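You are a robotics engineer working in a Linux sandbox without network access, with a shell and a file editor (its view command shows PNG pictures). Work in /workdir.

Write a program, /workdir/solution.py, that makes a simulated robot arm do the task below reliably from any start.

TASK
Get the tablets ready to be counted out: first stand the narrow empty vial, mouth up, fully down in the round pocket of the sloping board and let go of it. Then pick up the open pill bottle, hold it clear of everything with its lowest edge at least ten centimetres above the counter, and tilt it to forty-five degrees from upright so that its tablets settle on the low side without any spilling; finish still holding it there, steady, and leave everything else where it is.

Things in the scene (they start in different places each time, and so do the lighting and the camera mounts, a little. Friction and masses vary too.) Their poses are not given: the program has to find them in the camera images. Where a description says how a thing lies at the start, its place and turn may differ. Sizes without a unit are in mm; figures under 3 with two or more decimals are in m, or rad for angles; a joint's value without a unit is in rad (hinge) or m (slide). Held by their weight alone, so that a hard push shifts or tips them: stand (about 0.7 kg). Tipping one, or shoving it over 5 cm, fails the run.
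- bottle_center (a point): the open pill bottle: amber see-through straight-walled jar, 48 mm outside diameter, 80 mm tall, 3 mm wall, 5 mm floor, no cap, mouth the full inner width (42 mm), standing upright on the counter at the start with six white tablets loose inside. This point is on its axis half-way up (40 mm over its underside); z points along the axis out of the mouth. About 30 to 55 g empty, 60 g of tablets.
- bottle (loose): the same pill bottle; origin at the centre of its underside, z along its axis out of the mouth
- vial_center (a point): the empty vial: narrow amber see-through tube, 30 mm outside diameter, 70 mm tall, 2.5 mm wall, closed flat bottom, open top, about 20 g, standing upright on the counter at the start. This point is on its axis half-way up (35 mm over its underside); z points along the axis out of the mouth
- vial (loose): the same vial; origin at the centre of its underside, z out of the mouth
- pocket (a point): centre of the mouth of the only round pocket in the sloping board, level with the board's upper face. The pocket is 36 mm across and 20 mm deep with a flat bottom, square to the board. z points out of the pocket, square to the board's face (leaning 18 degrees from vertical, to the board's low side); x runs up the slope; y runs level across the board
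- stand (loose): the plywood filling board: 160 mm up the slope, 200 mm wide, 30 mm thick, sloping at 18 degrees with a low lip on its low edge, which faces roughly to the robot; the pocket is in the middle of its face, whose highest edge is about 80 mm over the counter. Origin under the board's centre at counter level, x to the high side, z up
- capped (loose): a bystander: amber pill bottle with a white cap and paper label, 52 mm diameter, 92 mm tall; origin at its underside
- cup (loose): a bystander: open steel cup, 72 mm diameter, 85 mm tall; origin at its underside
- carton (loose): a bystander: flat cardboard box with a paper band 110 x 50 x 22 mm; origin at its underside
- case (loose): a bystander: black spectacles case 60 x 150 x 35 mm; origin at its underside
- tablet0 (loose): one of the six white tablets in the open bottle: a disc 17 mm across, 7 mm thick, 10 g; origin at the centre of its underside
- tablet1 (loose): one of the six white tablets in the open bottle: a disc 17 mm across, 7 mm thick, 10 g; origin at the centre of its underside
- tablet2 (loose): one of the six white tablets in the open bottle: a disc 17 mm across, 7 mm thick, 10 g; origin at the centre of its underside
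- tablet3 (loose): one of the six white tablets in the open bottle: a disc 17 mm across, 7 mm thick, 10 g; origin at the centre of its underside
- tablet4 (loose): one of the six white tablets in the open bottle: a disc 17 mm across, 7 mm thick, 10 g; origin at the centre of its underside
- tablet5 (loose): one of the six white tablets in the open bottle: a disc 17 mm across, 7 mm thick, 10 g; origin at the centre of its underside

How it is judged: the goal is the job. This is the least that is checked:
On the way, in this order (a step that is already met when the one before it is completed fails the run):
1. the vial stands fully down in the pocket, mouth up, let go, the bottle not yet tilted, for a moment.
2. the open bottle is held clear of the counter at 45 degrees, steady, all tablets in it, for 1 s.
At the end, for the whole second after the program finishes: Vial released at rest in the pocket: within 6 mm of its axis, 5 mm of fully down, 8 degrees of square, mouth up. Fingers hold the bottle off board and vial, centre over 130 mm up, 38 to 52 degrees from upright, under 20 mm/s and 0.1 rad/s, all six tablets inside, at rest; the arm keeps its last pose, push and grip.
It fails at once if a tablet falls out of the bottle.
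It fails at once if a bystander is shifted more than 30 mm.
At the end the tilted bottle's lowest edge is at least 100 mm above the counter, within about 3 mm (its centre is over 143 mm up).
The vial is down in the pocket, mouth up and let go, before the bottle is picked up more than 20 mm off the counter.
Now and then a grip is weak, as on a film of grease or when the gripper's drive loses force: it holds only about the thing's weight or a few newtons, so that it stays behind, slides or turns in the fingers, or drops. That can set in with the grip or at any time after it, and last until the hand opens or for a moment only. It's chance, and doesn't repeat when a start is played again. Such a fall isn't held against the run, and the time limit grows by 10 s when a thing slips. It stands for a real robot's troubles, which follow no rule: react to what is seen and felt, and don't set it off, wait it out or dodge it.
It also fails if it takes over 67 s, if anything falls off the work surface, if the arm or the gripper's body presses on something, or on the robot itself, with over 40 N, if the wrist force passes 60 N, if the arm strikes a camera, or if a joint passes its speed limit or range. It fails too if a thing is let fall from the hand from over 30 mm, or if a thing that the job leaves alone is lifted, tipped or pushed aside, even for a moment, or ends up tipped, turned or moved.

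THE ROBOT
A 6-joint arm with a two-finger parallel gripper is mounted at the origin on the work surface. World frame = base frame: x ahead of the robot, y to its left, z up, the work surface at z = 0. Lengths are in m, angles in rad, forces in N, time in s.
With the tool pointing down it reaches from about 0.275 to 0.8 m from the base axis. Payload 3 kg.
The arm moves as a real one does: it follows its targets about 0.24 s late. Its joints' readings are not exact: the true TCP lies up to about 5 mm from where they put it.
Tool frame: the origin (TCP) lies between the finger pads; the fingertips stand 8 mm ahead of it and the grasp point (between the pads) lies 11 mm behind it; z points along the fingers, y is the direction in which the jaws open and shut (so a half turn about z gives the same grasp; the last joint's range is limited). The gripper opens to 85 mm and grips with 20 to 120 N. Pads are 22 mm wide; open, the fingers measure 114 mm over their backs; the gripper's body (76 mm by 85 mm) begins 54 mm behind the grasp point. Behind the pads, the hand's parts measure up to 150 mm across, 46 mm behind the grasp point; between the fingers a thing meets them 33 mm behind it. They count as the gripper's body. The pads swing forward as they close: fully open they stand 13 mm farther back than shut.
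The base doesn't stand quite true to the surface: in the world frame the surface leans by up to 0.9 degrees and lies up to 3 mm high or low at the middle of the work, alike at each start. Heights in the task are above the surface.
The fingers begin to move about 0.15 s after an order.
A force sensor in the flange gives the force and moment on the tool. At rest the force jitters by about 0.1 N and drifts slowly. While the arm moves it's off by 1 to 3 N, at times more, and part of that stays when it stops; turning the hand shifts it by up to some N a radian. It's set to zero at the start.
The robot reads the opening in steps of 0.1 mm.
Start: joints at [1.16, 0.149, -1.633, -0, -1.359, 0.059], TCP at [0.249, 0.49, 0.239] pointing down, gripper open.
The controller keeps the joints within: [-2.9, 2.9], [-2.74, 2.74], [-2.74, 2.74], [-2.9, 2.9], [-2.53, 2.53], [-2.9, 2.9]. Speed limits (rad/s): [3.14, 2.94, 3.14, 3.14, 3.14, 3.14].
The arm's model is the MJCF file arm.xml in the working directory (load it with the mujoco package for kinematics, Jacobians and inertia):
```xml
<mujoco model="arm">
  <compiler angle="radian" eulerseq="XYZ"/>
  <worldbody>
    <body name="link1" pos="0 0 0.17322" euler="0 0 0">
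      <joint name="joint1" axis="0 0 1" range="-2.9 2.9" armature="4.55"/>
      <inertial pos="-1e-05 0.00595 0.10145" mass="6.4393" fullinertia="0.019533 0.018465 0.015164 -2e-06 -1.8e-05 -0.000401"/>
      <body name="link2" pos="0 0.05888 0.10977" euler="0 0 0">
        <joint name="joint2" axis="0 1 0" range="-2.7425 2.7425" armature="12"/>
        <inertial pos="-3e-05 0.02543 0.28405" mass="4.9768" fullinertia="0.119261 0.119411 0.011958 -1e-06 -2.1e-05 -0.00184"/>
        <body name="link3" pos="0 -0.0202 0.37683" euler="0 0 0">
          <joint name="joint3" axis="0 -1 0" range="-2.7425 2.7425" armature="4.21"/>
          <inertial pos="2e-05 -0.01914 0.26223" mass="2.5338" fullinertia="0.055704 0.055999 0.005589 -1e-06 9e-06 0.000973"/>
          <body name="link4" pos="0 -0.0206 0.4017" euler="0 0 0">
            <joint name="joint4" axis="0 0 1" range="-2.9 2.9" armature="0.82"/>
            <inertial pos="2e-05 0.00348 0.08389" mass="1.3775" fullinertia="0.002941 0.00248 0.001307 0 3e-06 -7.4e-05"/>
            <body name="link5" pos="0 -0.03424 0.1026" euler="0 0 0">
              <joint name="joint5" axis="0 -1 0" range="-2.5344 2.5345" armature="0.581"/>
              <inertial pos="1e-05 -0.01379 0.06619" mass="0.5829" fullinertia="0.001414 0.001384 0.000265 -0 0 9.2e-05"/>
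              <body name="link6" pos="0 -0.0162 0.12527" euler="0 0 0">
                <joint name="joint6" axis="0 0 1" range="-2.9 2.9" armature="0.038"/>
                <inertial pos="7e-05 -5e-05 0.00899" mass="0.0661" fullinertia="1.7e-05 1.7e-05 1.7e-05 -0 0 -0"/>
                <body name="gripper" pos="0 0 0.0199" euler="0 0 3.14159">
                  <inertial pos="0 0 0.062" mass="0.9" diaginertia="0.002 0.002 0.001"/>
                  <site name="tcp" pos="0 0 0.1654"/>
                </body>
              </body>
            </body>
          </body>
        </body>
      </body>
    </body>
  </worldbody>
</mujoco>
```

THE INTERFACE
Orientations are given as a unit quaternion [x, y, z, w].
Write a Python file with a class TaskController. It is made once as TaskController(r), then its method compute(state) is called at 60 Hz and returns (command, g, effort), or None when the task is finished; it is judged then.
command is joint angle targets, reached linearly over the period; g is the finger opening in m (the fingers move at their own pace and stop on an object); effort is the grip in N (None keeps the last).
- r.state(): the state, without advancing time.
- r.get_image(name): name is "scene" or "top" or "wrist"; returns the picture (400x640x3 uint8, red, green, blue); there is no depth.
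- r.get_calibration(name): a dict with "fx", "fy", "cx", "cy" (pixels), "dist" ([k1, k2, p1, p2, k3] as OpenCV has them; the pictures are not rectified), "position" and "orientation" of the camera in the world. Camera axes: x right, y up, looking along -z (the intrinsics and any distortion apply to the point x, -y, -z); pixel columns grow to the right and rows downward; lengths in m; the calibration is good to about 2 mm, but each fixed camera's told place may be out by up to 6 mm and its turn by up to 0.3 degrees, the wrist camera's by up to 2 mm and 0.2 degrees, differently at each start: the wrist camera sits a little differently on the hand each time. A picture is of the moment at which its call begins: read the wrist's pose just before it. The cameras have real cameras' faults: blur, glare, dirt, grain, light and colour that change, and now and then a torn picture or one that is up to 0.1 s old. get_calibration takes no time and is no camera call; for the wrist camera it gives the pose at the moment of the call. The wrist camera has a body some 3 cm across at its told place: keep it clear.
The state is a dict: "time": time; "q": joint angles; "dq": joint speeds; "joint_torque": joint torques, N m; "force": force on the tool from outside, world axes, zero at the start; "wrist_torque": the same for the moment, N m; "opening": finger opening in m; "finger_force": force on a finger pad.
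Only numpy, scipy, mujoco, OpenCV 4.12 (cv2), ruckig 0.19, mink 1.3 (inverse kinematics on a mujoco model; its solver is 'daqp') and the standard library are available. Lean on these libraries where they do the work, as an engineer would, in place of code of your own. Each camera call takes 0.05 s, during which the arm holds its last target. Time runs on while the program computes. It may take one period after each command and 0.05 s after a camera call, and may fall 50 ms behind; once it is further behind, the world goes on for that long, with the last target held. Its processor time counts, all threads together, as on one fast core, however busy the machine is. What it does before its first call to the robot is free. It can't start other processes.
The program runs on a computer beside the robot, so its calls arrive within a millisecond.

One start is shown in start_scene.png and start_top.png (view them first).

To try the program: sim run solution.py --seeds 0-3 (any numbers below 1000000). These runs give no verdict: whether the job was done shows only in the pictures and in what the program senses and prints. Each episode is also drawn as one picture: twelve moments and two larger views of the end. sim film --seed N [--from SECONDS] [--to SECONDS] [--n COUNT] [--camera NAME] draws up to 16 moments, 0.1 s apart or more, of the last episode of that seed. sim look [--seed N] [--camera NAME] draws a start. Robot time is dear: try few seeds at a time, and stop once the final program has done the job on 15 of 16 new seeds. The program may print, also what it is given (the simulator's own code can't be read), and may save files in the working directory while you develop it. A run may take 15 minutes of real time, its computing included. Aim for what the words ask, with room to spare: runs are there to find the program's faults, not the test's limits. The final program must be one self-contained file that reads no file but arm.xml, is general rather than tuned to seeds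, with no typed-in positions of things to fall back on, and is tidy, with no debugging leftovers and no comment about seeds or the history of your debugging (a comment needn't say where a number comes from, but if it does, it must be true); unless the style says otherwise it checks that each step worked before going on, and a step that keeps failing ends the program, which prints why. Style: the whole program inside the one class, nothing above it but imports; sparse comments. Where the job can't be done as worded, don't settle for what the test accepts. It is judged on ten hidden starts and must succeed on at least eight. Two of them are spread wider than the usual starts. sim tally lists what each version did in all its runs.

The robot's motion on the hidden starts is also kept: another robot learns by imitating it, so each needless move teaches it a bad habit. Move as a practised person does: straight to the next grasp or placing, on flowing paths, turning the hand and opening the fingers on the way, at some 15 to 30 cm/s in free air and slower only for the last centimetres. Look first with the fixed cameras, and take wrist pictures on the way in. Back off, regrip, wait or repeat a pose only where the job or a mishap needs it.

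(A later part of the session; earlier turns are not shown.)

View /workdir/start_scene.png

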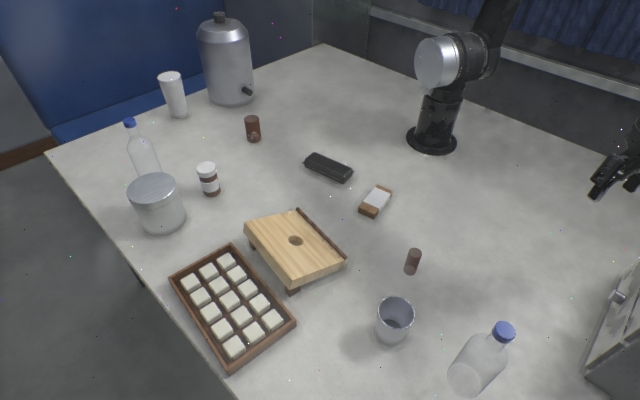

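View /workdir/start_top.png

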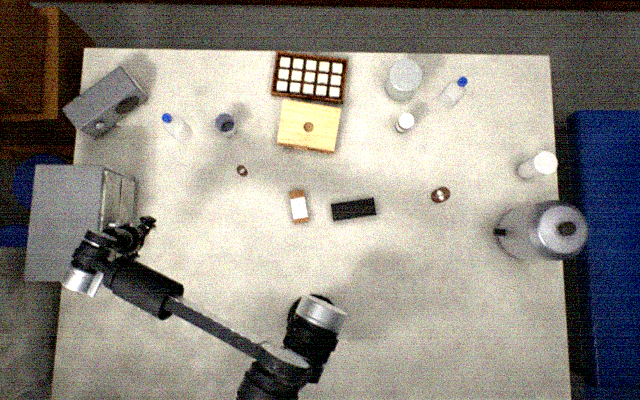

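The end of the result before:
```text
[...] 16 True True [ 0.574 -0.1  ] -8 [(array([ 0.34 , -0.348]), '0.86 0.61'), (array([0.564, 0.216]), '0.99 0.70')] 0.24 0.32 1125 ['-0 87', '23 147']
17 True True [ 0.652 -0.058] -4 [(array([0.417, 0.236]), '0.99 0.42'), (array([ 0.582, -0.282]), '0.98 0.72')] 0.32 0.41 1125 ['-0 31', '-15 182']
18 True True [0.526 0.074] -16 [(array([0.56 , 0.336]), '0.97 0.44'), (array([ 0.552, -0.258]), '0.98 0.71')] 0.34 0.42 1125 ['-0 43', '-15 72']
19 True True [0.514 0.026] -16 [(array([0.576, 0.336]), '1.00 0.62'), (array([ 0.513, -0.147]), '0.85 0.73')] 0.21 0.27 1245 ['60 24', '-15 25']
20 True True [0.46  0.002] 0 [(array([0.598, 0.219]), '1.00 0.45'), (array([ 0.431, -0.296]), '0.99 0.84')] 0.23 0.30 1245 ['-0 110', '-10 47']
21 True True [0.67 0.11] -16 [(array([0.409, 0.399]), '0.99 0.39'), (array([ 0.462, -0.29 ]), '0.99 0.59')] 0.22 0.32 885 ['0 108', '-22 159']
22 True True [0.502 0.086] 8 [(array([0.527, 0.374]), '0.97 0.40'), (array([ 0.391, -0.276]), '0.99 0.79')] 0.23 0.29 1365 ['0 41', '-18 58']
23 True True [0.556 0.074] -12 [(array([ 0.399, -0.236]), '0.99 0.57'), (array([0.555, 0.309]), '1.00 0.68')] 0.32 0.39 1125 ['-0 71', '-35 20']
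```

```bash
cd /workdir; cat > dev/wrap.py <<'E'

import pickle, time as _t
_Base = TaskController
class TaskController(_Base):
    def __init__(s, r):
        super().__init__(r); s.log=[]; s.frames=[]; s.ev=[]; s.tag=None
        np.set_printoptions(precision=1,suppress=True,linewidth=200)
    def note(s,*a): s.ev.append('%.2f '%s.now+' '.join(str(x) for x in a))
    def compute(s, st):
        try: out=super().compute(st)
        except Exception:
            import traceback; print(traceback.format_exc()); out=None
        if out is not None: s.log.append((st,s.tcp,s.hand,s.goal,out))
        if out is None:
            for n in('scene','top','wrist'): s.make_view(s.r.get_calibration(n),s.r.get_image(n))
            pickle.dump((s.log,s.frames,s.ev),open('/workdir/data/run_%s.pkl'%s.tag,'wb')); print('TAG',s.tag)
        return out
    def make_view(s,cal,im):
        if s.tag is None: s.tag=int(im.sum())
        s.frames.append((s.now,cal,im,(s.tcp,s.hand))); return super().make_view(cal,im)
    def fit(s,view,shape,tones,start,sigma,reaches,visible=1.0):
        p,g=super().fit(view,shape,tones,start,sigma,reaches,visible)
        s.q=getattr(s,'q',[])+['%.2f'%(g.mean() if np.isscalar(visible) else g[visible].mean())]; s.lastp=p; return p,g
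    def qs(s): q=getattr(s,'q',[]); s.q=[]; return '#%d q='%(len(s.frames)-1)+','.join(q)
    def spot(s,v,i):
        c=super().spot(v,i); s.note('spot',i.name,None if c is None else c*1e3,s.qs(),'tcp',s.tcp*1e3); return c
    def track_held(s,v,i):
        o=super().track_held(v,i); s.note('held',i.held*1e3,s.qs()); return o
    def track_board(s,v):
        c=super().track_board(v); s.note('board',None if c is None else c[0]*1e3,s.qs(),'off',s.board.T@(s.bottom(s.vial)-s.pocket)*1e3); s.lb=c; return c
    def seated(s,v):
        o=super().seated(v); s.note('SEATED',o,None if s.lb is None else s.lb[1].T@(s.lastp-s.lb[0])*1e3,s.qs()); return o
    def lower(s,*a):
        s.note('lower'); g=yield from super().lower(*a); s.note('GAP %.1f'%(g*1e3)); return g
    def close(s,i):
        s.note('close'); yield from super().close(i); s.note('closed',i.held*1e3)
E
cat > dev/go.sh <<'E'
#!/bin/bash
cd /workdir; cat solution.py dev/wrap.py $2 > dev/run.py
sim run dev/run.py --seeds $1 | tee dev/last.log | grep -v 'drawn\|printed'
python - <<'P'
import re,os
for b in re.split(r'\n(?=seed )',open('/workdir/dev/last.log').read()):
    m=re.match(r'seed (\d+):.*TAG (\d+)',b,re.S)
    if m: os.rename('/workdir/data/run_%s.pkl'%m[2],'/workdir/data/r%s.pkl'%m[1])
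P
grep drawn dev/last.log | tail -1
E
chmod +x dev/go.sh; cat > dev/ev.py <<'E'
import pickle,sys
for s in sys.argv[1:]:
    print('==',s); print('\n'.join(pickle.load(open('data/r%s.pkl'%s,'rb'))[2]))
E
dev/go.sh 9-11; python dev/ev.py 9 11
```

```text
seed 9: ran (18.47 s, 0.19 s of it while the program computed)
  peaks (forces smoothed over 0.04 s; joint_speed as a share of its limit): {'wrist_N': 24.2, 'joint_speed': 0.25}
    The vial is in its pocket and the bottle is held at 45 degrees.
    TAG 98498411
seed 10: ran (17.17 s, 0.44 s of it while the program computed)
  peaks (forces smoothed over 0.04 s; joint_speed as a share of its limit): {'wrist_N': 22.23, 'joint_speed': 0.24}
    The vial is in its pocket and the bottle is held at 45 degrees.
    TAG 95112290
seed 11: ran (18.93 s, 0.58 s of it while the program computed)
  peaks (forces smoothed over 0.04 s; joint_speed as a share of its limit): {'wrist_N': 20.15, 'joint_speed': 0.33}
    The vial is in its pocket and the bottle is held at 45 degrees.
    TAG 90751478
3 run
seed 11 drawn, picture: /workdir/pics/film_29_11.png
== 9
3.36 spot vial [ 446.2 -178.8   21.6] #2 q=1.00 tcp [ 438.5 -129.3  167.4]
3.56 spot vial [ 445.5 -177.6   21.5] #3 q=1.00 tcp [ 446.7 -158.6  143.1]
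3.76 spot vial [ 445.5 -177.1   23. ] #4 q=1.00 tcp [ 453.  -170.3  114.5]
3.96 spot vial [ 445.4 -176.9   24.1] #5 q=1.00 tcp [ 449.6 -175.6   75.3]
4.29 close
4.66 closed [-0.3 -0.   7.7  0.9]
5.04 held [-0.3  0.7  7.1  0.5] #6 q=0.96
5.19 held [-0.3  1.   6.7  0.2] #7 q=1.00
5.61 held [-0.2  1.2  6.6  0.2] #8 q=0.96
6.19 held [-0.3  1.3  6.7  0.2] #9 q=0.93
6.19 board [561.9 -86.4  49.1] #9 q=0.94,0.94 off [-17.8 -17.1  69.5]
6.36 held [-0.3  1.3  6.7  0. ] #10 q=0.93
6.36 board [561.8 -86.5  48.9] #10 q=0.96,0.89 off [ 3.1  1.9 63.1]
6.53 held [-0.2  1.4  6.6 -0.1] #11 q=1.00
6.53 board [562.  -86.7  48.9] #11 q=0.96,0.82 off [ 7.1  4.  42.5]
6.71 held [-0.3  1.4  6.6 -0.2] #12 q=0.96
6.71 board [561.9 -86.5  48.7] #12 q=0.96,0.82 off [ 2.8  3.4 19.8]
6.89 held [-0.2  1.4  6.6 -0.4] #13 q=0.96
6.89 board [561.9 -86.5  48.8] #13 q=0.94,0.81 off [ 1.6  3.4 12.2]
7.08 held [-0.2  1.4  6.4 -0.4] #14 q=0.89
7.08 board [562.  -86.5  48.8] #14 q=0.94,0.79 off [ 1.3  2.3 10.9]
7.21 lower
9.29 GAP -2.8
9.93 board [562.1 -86.7  48.8] #15 q=0.81,0.79 off [ -0.5   0.5 -20. ]
9.93 SEATED True [-4.9  0.4 47.7] #15 q=1.00
11.53 spot bottle [416.1 219.6  35. ] #16 q=1.00 tcp [435.5 182.2 164.2]
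11.72 spot bottle [416.7 218.8  35.6] #17 q=1.00 tcp [423.5 210.2 143.1]
11.93 spot bottle [417.4 218.8  37.1] #18 q=1.00 tcp [423.2 221.4 112.6]
12.12 spot bottle [417.6 218.9  37.8] #19 q=1.00 tcp [420.3 220.5  78.7]
12.39 close
12.76 closed [-0.4  0.3  7.8  0.9]
13.14 held [-0.4  0.8  7.8  1.3] #20 q=1.00
13.29 held [-0.4  1.   7.8  1.7] #21 q=1.00
13.44 held [-0.4  1.2  7.8  2.1] #22 q=1.00
13.78 held [-0.3  1.3  7.8  2.5] #23 q=1.00
14.11 held [-0.3  1.3  7.8  3. ] #24 q=1.00
14.43 held [-0.3  1.3  7.8  3.4] #25 q=1.00
14.76 held [-0.3  1.4  7.8  3.8] #26 q=1.00
15.09 held [-0.2  1.4  7.8  4.3] #27 q=1.00
15.41 held [-0.2  1.4  7.7  4.7] #28 q=1.00
15.64 held [-0.1  1.4  7.7  5.2] #29 q=1.00
15.81 held [-0.1  1.4  7.6  5.6] #30 q=1.00
15.97 held [-0.1  1.4  7.6  6.1] #31 q=1.00
16.14 held [-0.1  1.4  7.6  6.6] #32 q=1.00
16.32 held [-0.   1.4  7.6  7. ] #33 q=1.00
16.49 held [-0.   1.4  7.5  7.5] #34 q=1.00
16.68 held [0.  1.4 7.5 7.9] #35 q=1.00
16.86 held [0.  1.4 7.5 8.4] #36 q=1.00
== 11
3.60 spot vial [ 551.6 -186.6   25.1] #2 q=1.00 tcp [ 538.6 -147.   169.5]
3.80 spot vial [ 550.6 -185.8   22.9] #3 q=1.00 tcp [ 550.7 -175.2  146.5]
4.00 spot vial [ 550.1 -185.4   22.4] #4 q=1.00 tcp [ 558.3 -184.9  115.7]
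4.20 spot vial [ 550.4 -185.5   23.6] #5 q=1.00 tcp [ 555.2 -186.3   78.6]
4.40 spot vial [ 550.7 -185.4   24.7] #6 q=0.96 tcp [ 552.7 -185.9   49. ]
4.65 close
5.03 closed [-0.5 -0.   7.6  1.1]
5.42 held [-0.2  0.7  7.3  1.1] #7 q=1.00
5.57 held [-0.1  1.   7.1  1.2] #8 q=0.93
5.98 held [0.1 1.2 6.9 1.3] #9 q=1.00
6.40 held [0.2 1.2 6.8 1.3] #10 q=0.96
6.80 held [0.3 1.3 6.7 1.5] #11 q=1.00
6.80 board [443.1 -47.1  46.8] #11 q=0.98,0.75 off [ 20.7 -15.9  58.8]
6.97 held [0.3 1.3 6.7 1.7] #12 q=1.00
6.97 board [445.4 -47.9  47.1] #12 q=0.96,0.75 off [13.8 -5.1 59.9]
7.15 held [0.4 1.3 6.6 1.9] #13 q=0.93
7.15 board [446.1 -48.   47.2] #13 q=0.96,0.74 off [ 9.3 -1.1 42.8]
7.33 held [0.5 1.3 6.5 1.9] #14 q=0.93
7.33 board [446.6 -47.9  47.3] #14 q=0.96,0.75 off [ 4.3 -0.1 22.8]
7.45 lower
9.43 GAP -2.1
10.08 board [447.4 -47.4  47.7] #15 q=0.94,0.69 off [ -1.   -1.4 -18.9]
10.08 SEATED True [-3.5 -3.  49.1] #15 q=0.85
11.58 spot bottle [520.9 246.2  32.7] #16 q=1.00 tcp [511.5 201.6 160.9]
11.78 spot bottle [521.6 245.5  34.7] #17 q=1.00 tcp [519.3 228.  138.1]
11.98 spot bottle [521.9 245.4  35.7] #18 q=1.00 tcp [524.4 240.  108. ]
12.18 spot bottle [522.1 245.5  36.2] #19 q=1.00 tcp [524.5 243.3  74.9]
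12.43 close
12.82 closed [-0.5  0.2  7.9  1.3]
13.20 held [-0.4  0.6  7.7  1.5] #20 q=1.00
13.35 held [-0.3  0.9  7.6  1.7] #21 q=1.00
13.50 held [-0.3  1.   7.6  1.9] #22 q=1.00
13.82 held [-0.2  1.   7.5  2.1] #23 q=1.00
14.15 held [-0.2  1.1  7.5  2.4] #24 q=1.00
14.48 held [-0.2  1.1  7.5  2.6] #25 q=1.00
14.80 held [-0.2  1.1  7.6  2.8] #26 q=1.00
15.13 held [-0.2  1.1  7.4  3. ] #27 q=1.00
15.47 held [-0.1  1.1  7.4  3.2] #28 q=0.96
15.70 held [-0.1  1.1  7.3  3.5] #29 q=1.00
15.87 held [-0.1  1.1  7.3  3.7] #30 q=0.96
16.03 held [-0.1  1.2  7.3  4. ] #31 q=0.96
16.22 held [-0.   1.2  7.2  4.2] #32 q=1.00
16.38 held [-0.   1.2  7.2  4.4] #33 q=1.00
16.55 held [0.  1.2 7.2 4.7] #34 q=1.00
16.73 held [0.  1.2 7.2 4.9] #35 q=0.96
16.92 held [0.  1.2 7.2 5.1] #36 q=1.00
17.08 held [0.  1.2 7.2 5.4] #37 q=0.96
```

View /workdir/pics/film_29_11.png

```bash
cd /workdir; cat > dev/tr.py <<'E'
import pickle,sys,numpy as np
np.set_printoptions(precision=1,suppress=True,linewidth=200)
log=pickle.load(open('data/r%s.pkl'%sys.argv[1],'rb'))[0]
a,b,dt=map(float,sys.argv[2:5]); last=None
for st,tcp,hand,goal,out in log:
    t=st['time']
    if a<=t<=b and (last is None or t-last[0]>=dt-1e-3):
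        v=0 if last is None else np.linalg.norm(tcp-last[1])/(t-last[0]); last=(t,tcp)
        print('%.2f'%t,tcp*1e3,'v %.0f'%(v*1e3),st['force'],'g %.0f %.1f %.1f'%(out[1]*1e3,st['opening']*1e3,st['finger_force']))
E
python dev/tr.py 9 0 18.5 .12; python dev/ev.py 10 | grep -v held
```

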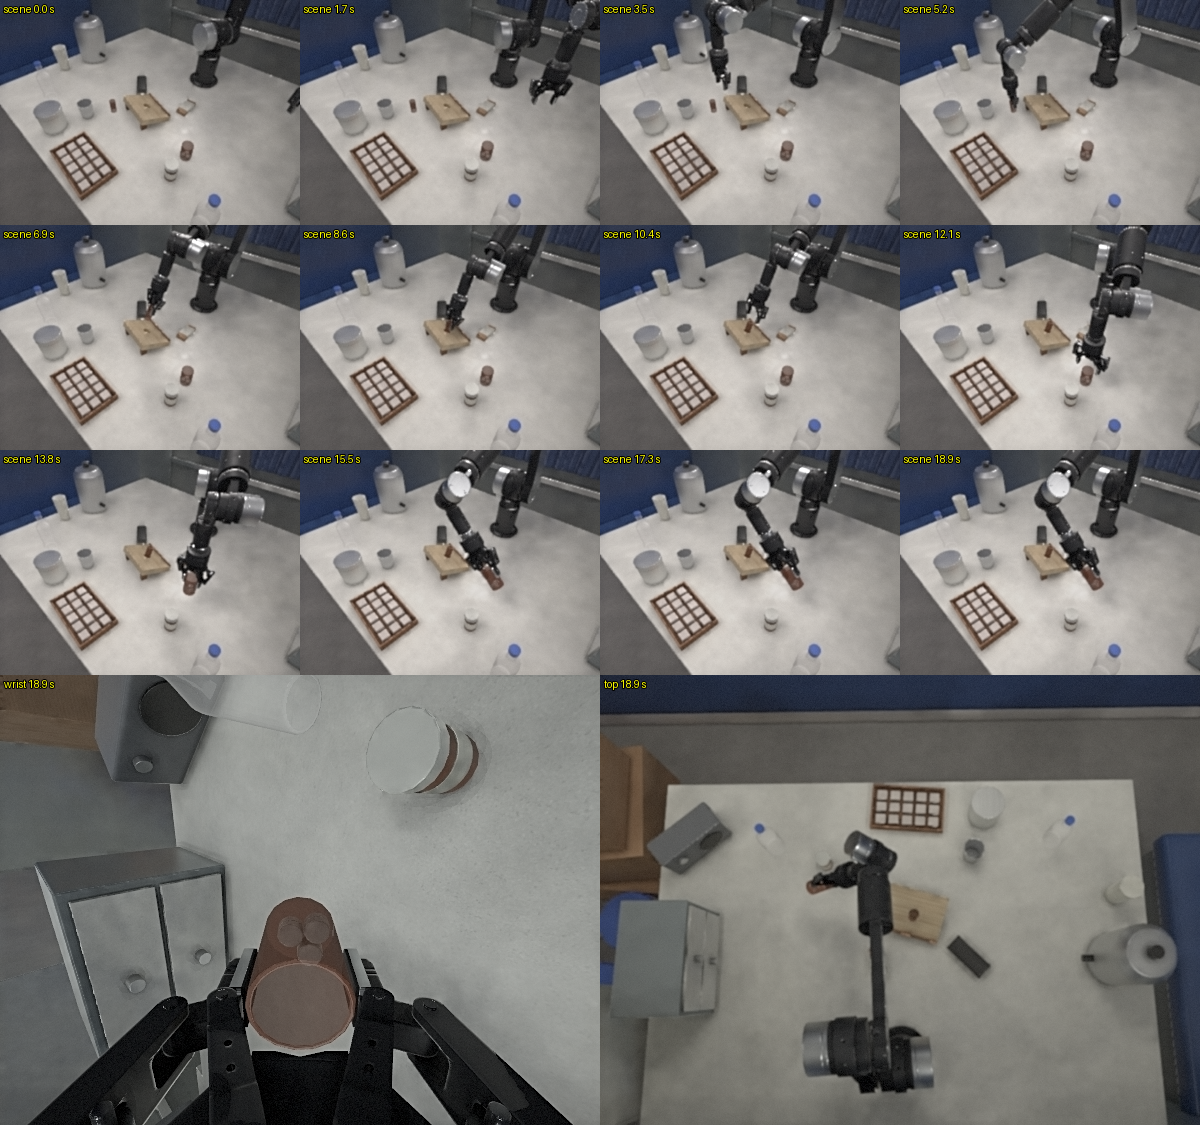

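```text
0.00 [248.9 490.2 238.8] v 0 [0. 0. 0.] g 85 85.4 0.0
0.51 [248.9 490.2 238.8] v 0 [-0.1  0.  -0.3] g 60 85.4 0.0
0.64 [248.9 490.2 238.7] v 0 [-0.1 -0.4  0.3] g 60 85.4 0.0
0.78 [248.9 490.2 238.8] v 1 [ 0.2  0.2 -0.5] g 60 70.5 0.0
0.91 [249.4 484.3 238.4] v 45 [-0.1  1.1  0.3] g 60 60.1 0.0
1.04 [255.  466.9 235.9] v 138 [0.  0.4 0.5] g 60 60.1 0.0
1.18 [263.7 439.8 233.2] v 215 [-0.5  0.2 -0.2] g 60 60.1 0.0
1.31 [274.  407.4 230. ] v 257 [ 0.3  0.2 -1. ] g 60 60.1 0.0
1.44 [284.9 372.9 226.5] v 272 [-0.5 -0.4 -0.9] g 60 60.1 0.0
1.57 [295.9 337.8 222.8] v 277 [ 0.2 -1.2 -0.7] g 60 60.1 0.0
1.71 [306.9 302.6 218.9] v 279 [-0.7 -1.   0.4] g 60 60.1 0.0
1.84 [317.9 267.3 215.1] v 279 [-0.2 -1.4  0.1] g 60 60.1 0.0
1.98 [328.9 232.  211.3] v 279 [ 0.4 -1.3 -0.7] g 60 60.1 0.0
2.11 [339.9 196.8 207.4] v 279 [-0.4  0.2 -0.6] g 60 60.1 0.0
2.24 [351.  161.5 203.6] v 278 [-1.   0.3  1.2] g 60 60.1 0.0
2.38 [362.  126.3 199.8] v 278 [-0.7 -0.2  0.9] g 60 60.1 0.0
2.51 [373.4  91.2 197.8] v 277 [-0.8 -2.  -0.4] g 60 60.1 0.0
2.64 [382.9  55.5 193.7] v 278 [-0.1 -0.8  0.3] g 60 60.1 0.0
2.77 [391.4  20.  187.5] v 278 [-1.6 -0.3  0. ] g 60 60.1 0.0
2.91 [402.7 -15.  184.1] v 277 [-0.9  0.6 -0.2] g 60 60.1 0.0
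3.04 [413.7 -50.1 180.7] v 277 [-1.4 -2.1 -0.2] g 60 60.1 0.0
3.17 [424.7 -85.2 177. ] v 277 [-1.5 -0.8 -0.5] g 60 60.1 0.0
3.31 [ 435.2 -118.4  171.1] v 265 [-1.6 -1.8 -0.5] g 60 60.1 0.0
3.44 [ 443.  -144.6  158.8] v 225 [-2.2 -1.8 -0.5] g 60 60.1 0.0
3.62 [ 449.  -163.5  134.1] v 173 [-2.4 -1.1 -0.1] g 60 60.1 0.0
3.76 [ 453.  -170.3  114.5] v 159 [-1.9 -2.3 -0.5] g 60 60.1 0.0
3.89 [ 450.9 -174.3   87.9] v 202 [-2.1 -2.2 -0.4] g 60 60.1 0.0
4.03 [ 448.7 -176.5   64. ] v 181 [-2.2 -0.4 -0.4] g 60 60.1 0.0
4.16 [ 447.6 -177.1   46.7] v 130 [-2.  -2.2 -0.2] g 60 60.1 0.0
4.29 [ 446.4 -177.    36.9] v 74 [-2.5 -0.9 -0. ] g 0 60.1 0.0
4.42 [ 446.  -176.9   33.4] v 26 [-2.4 -1.1 -0. ] g 0 60.1 0.0
4.56 [ 445.8 -176.9   32.3] v 9 [-2.2 -1.5  0.1] g 0 44.3 0.0
4.69 [ 445.8 -177.    31.9] v 3 [-2.4 -2.3 12. ] g 0 29.8 25.6
4.83 [ 445.8 -177.    31.9] v 0 [-2.  -2.  11.7] g 0 29.8 25.6
4.96 [ 445.8 -177.    31.9] v 0 [-2.7 -2.1 12. ] g 0 29.8 25.6
5.11 [ 442.6 -176.    36. ] v 35 [-1.6 -1.5 -1.3] g 0 29.8 24.7
5.26 [ 440.8 -175.4   57.7] v 145 [-2.6 -2.2 -1.9] g 0 29.8 24.7
5.39 [ 442.4 -175.9   84.5] v 201 [-1.1 -1.5 -1.2] g 0 29.8 24.7
5.53 [ 443.3 -176.2  111.3] v 202 [-2.7 -1.9  0.2] g 0 29.8 24.7
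5.67 [ 448.7 -173.9  136.1] v 169 [-2.3 -3.3 -0.8] g 0 29.8 24.7
5.81 [ 461.  -159.4  149.4] v 174 [-3.6 -2.1 -1.3] g 0 29.8 24.7
5.94 [ 483.7 -139.8  156.9] v 231 [-2.  -1.7 -0.3] g 0 29.8 24.7
6.08 [ 503.1 -117.3  157.6] v 223 [-1.  -2.1 -1.1] g 0 29.8 24.7
6.26 [524.5 -95.1 154.8] v 169 [-1.4 -1.  -0. ] g 0 29.8 24.7
6.42 [537.1 -86.6 143.4] v 114 [-1.4 -1.   0.2] g 0 29.8 24.7
6.59 [544.  -85.1 122.1] v 135 [-1.8 -0.7 -0.3] g 0 29.8 24.7
6.78 [545.6 -85.2 103.8] v 100 [-1.7 -1.7 -1.3] g 0 29.8 24.7
6.96 [546.7 -84.9  99.8] v 23 [-1.4 -2.4 -0.3] g 0 29.8 24.7
7.14 [546.4 -86.4  98.7] v 10 [-1.8 -1.6 -0.4] g 0 29.8 24.7
7.28 [546.3 -87.2  98.5] v 7 [-1.3 -1.4 -0.6] g 0 29.8 24.7
7.41 [546.  -87.5  97.7] v 7 [-1.5 -1.4 -0.4] g 0 29.8 24.7
7.54 [545.8 -87.5  96. ] v 13 [-1.8 -1.7 -0.4] g 0 29.8 24.7
7.67 [546.5 -87.9  92.5] v 27 [-1.6 -1.6 -0.1] g 0 29.8 24.7
7.81 [547.  -88.4  87.4] v 39 [-1.9 -1.7 -0.6] g 0 29.8 24.7
7.94 [547.7 -88.8  81.8] v 42 [-1.5 -1.1 -0.4] g 0 29.8 24.7
8.07 [549.9 -89.6  77.6] v 36 [-1.3 -1.9 -0.5] g 0 29.8 24.7
8.21 [552.2 -89.9  74.4] v 30 [-2.  -1.9 -0.4] g 0 29.8 24.7
8.34 [553.5 -88.1  72.4] v 22 [-1.8 -1.8 -0.3] g 0 29.8 24.7
8.47 [554.2 -87.2  71.5] v 11 [-2.1 -1.7 -0.2] g 0 29.8 24.7
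8.61 [554.6 -86.7  70.6] v 8 [-2.1 -1.4 -0.8] g 0 29.8 24.7
8.74 [554.8 -86.5  69.7] v 8 [-2.  -1.  -0.4] g 0 29.8 24.7
8.88 [555.  -86.4  68.7] v 7 [-1.4 -1.2 -0.5] g 0 29.8 24.7
9.01 [555.1 -86.4  67.8] v 7 [-1.6 -1.4 -1.1] g 0 29.8 24.7
9.14 [555.3 -86.4  66.9] v 7 [-1.9 -1.5 -0.1] g 0 29.8 24.7
9.28 [555.4 -86.4  66.4] v 4 [-1.7 -1.3 -0.1] g 0 29.8 24.7
9.41 [555.4 -86.4  66.2] v 1 [-1.3 -1.3 -0.1] g 60 29.8 24.7
9.54 [555.4 -86.4  66.2] v 0 [-1.5 -1.5  0.1] g 60 43.0 0.0
9.68 [555.4 -86.4  66.2] v 0 [-1.6 -1.4  0.4] g 60 59.8 0.0
9.81 [555.4 -86.4  66.2] v 0 [-1.3 -1.5  0.2] g 60 60.1 0.0
9.99 [553.4 -85.1  76. ] v 55 [-1.4 -1.6 -2.1] g 78 60.1 0.0
10.12 [550.2 -83.6  98.5] v 171 [-1.6 -1.3 -0.3] g 78 60.1 0.0
10.26 [543.3 -83.4 121.1] v 178 [-1.1 -0.9 -0.5] g 78 77.0 0.0
10.39 [535.  -81.1 139. ] v 149 [-0.9 -2.6 -0.2] g 78 78.0 0.0
10.53 [525.1 -65.1 148. ] v 156 [-1.3 -2.9 -0.6] g 78 78.0 0.0
10.66 [514.6 -37.5 152.7] v 225 [-1.  -2.5 -1.4] g 78 78.0 0.0
10.79 [503.1  -4.5 156.1] v 263 [-2.3 -2.3 -0.6] g 78 78.0 0.0
10.93 [491.   30.2 158.9] v 276 [-0.4 -2.2 -0.3] g 78 78.0 0.0
11.06 [475.6  64.6 158.4] v 283 [-2.2 -1.  -1.4] g 78 78.0 0.0
11.19 [463.1  99.4 163.3] v 280 [-0.6 -1.9  0.3] g 78 78.0 0.0
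11.32 [451.6 134.6 167.4] v 279 [-0.4 -2.2 -0.5] g 78 78.0 0.0
11.46 [440.3 167.9 167. ] v 264 [-0.1 -1.8  0.4] g 78 78.0 0.0
11.59 [431.4 194.3 159.2] v 217 [-1.9 -1.7  0.3] g 78 78.0 0.0
11.72 [423.5 210.2 143.1] v 180 [-2.  -1.5 -1.3] g 78 78.0 0.0
11.86 [424.6 220.4 124.2] v 161 [-1.  -1.1  0.8] g 78 78.0 0.0
11.99 [421.7 221.1 100.7] v 178 [-0.8 -1.4  0.9] g 78 78.0 0.0
12.12 [420.3 220.5  78.7] v 165 [-1.3 -1.  -0.6] g 78 78.0 0.0
12.26 [419.5 220.1  61.1] v 133 [-0.6 -2.5 -1.2] g 78 78.0 0.0
12.39 [418.2 219.5  50.5] v 80 [-1.  -0.9 -0.3] g 0 78.0 0.0
12.53 [417.9 219.4  47. ] v 26 [-1.4 -1.9 -0.3] g 0 78.0 0.0
12.66 [417.9 219.4  45.9] v 8 [-1.  -1.7  0.2] g 0 62.9 0.0
12.79 [418.1 219.5  45.7] v 2 [-1.  -2.5 22.1] g 0 48.0 35.3
12.93 [418.  219.5  45.7] v 0 [-1.7 -3.5 24. ] g 0 48.0 35.4
13.06 [418.1 219.5  45.7] v 0 [-1.6 -3.6 23.9] g 0 48.0 35.4
13.21 [415.  217.6  49.4] v 34 [-1.4 -2.4 -2.2] g 0 48.0 36.1
13.36 [413.5 216.7  71. ] v 144 [-1.6 -1.9 -2.3] g 0 48.0 36.2
13.51 [415.1 217.7 101.4] v 203 [-1.2 -1.4 -2.3] g 0 48.0 36.2
13.64 [415.6 218.  129.4] v 210 [-0.7 -1.7 -1.3] g 0 48.0 36.1
13.78 [415.7 218.8 155.1] v 193 [-1.3 -1.  -0.4] g 0 48.0 36.2
13.91 [414.8 221.  173.5] v 139 [-1.5 -1.4 -1. ] g 0 48.0 36.1
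14.04 [415.5 221.  183.1] v 73 [-1.2 -0.9 -1.2] g 0 48.0 36.1
14.18 [414.9 220.6 185.7] v 20 [-1.3 -1.  -1.8] g 0 48.0 36.1
14.31 [414.5 220.3 186.7] v 9 [-0.8 -1.  -2.5] g 0 48.0 36.1
14.49 [414.9 220.5 190.8] v 22 [-1.2 -1.4 -2.1] g 0 48.0 36.2
14.62 [414.9 220.5 190.8] v 0 [-1.  -1.3 -2.7] g 0 48.0 36.2
14.76 [414.9 220.6 190.8] v 1 [-1.4 -1.3 -2.6] g 0 48.0 36.2
14.89 [415.2 220.6 190.8] v 2 [-1.1 -0.8 -2.4] g 0 48.0 36.2
15.03 [415.7 220.4 190.8] v 5 [-0.8 -0.9 -2.9] g 0 48.0 36.2
15.16 [416.3 220.1 190.9] v 5 [-0.8 -1.3 -2.7] g 0 48.0 36.2
15.29 [417.  219.6 190.4] v 8 [-1.2 -0.9 -3.3] g 0 48.0 36.2
15.47 [417.4 219.2 190.1] v 3 [-1.2 -0.9 -3.2] g 0 48.0 36.2
15.61 [417.5 219.1 190. ] v 1 [-1.1 -0.9 -3. ] g 0 48.0 36.2
15.74 [417.5 219.  189.9] v 1 [-1.2 -0.9 -2.8] g 0 48.0 36.2
15.88 [417.5 219.  189.9] v 1 [-0.7 -0.9 -2.7] g 0 48.0 36.2
16.04 [417.6 218.9 189.8] v 0 [-0.9 -1.2 -2.8] g 0 48.0 36.2
16.21 [417.6 218.9 189.8] v 0 [-1.  -1.  -2.9] g 0 48.0 36.2
16.39 [417.6 218.9 189.8] v 0 [-1.1 -1.  -2.8] g 0 48.0 36.2
16.56 [417.6 218.9 189.8] v 0 [-1.2 -0.8 -2.9] g 0 48.0 36.2
16.74 [417.6 218.9 189.8] v 0 [-0.9 -1.1 -2.9] g 0 48.0 36.2
16.93 [417.6 218.9 189.8] v 0 [-1.2 -0.7 -2.8] g 0 48.0 36.2
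== 10
2.13 spot vial [544.5 316.3  27.5] #2 q=1.00 tcp [512.2 342.8 172.7]
2.33 spot vial [543.2 316.6  26.7] #3 q=1.00 tcp [539.7 327.6 146.1]
2.53 spot vial [543.  316.8  27.7] #4 q=1.00 tcp [550.5 324.7 115.5]
2.73 spot vial [543.1 316.9  28.7] #5 q=1.00 tcp [547.3 320.1  79.1]
3.05 close
3.42 closed [-0.4  0.1  7.7  0.8]
5.35 board [526.3  63.6  48.4] #10 q=0.94,0.85 off [ 0.1 25.3 66.5]
5.52 board [527.2  63.5  48.9] #11 q=0.96,0.89 off [ 8.5 13.5 60.1]
5.70 board [526.7  63.8  48.6] #12 q=0.96,0.86 off [ 9.7  8.  41.7]
5.88 board [527.2  63.5  48.9] #13 q=0.96,0.83 off [ 4.   2.3 20.1]
6.00 lower
8.08 GAP -2.8
8.72 board [527.3  63.4  49. ] #14 q=0.79,0.82 off [ -0.7  -0.9 -19.8]
8.72 SEATED True [-5.4 -0.3 47.2] #14 q=1.00
9.87 spot bottle [ 503.2 -143.6   30.6] #15 q=1.00 tcp [508.6 -94.6 164.5]
10.07 spot bottle [ 502.4 -142.9   31. ] #16 q=0.73 tcp [ 509.1 -127.   144.5]
10.27 spot bottle [ 501.5 -142.7   28.4] #17 q=1.00 tcp [ 511.7 -138.4  114.3]
10.47 spot bottle [ 502.1 -142.7   30. ] #18 q=0.96 tcp [ 508.  -142.6   77.2]
10.77 close
11.15 closed [-0.6 -0.1  7.9  1.3]
```

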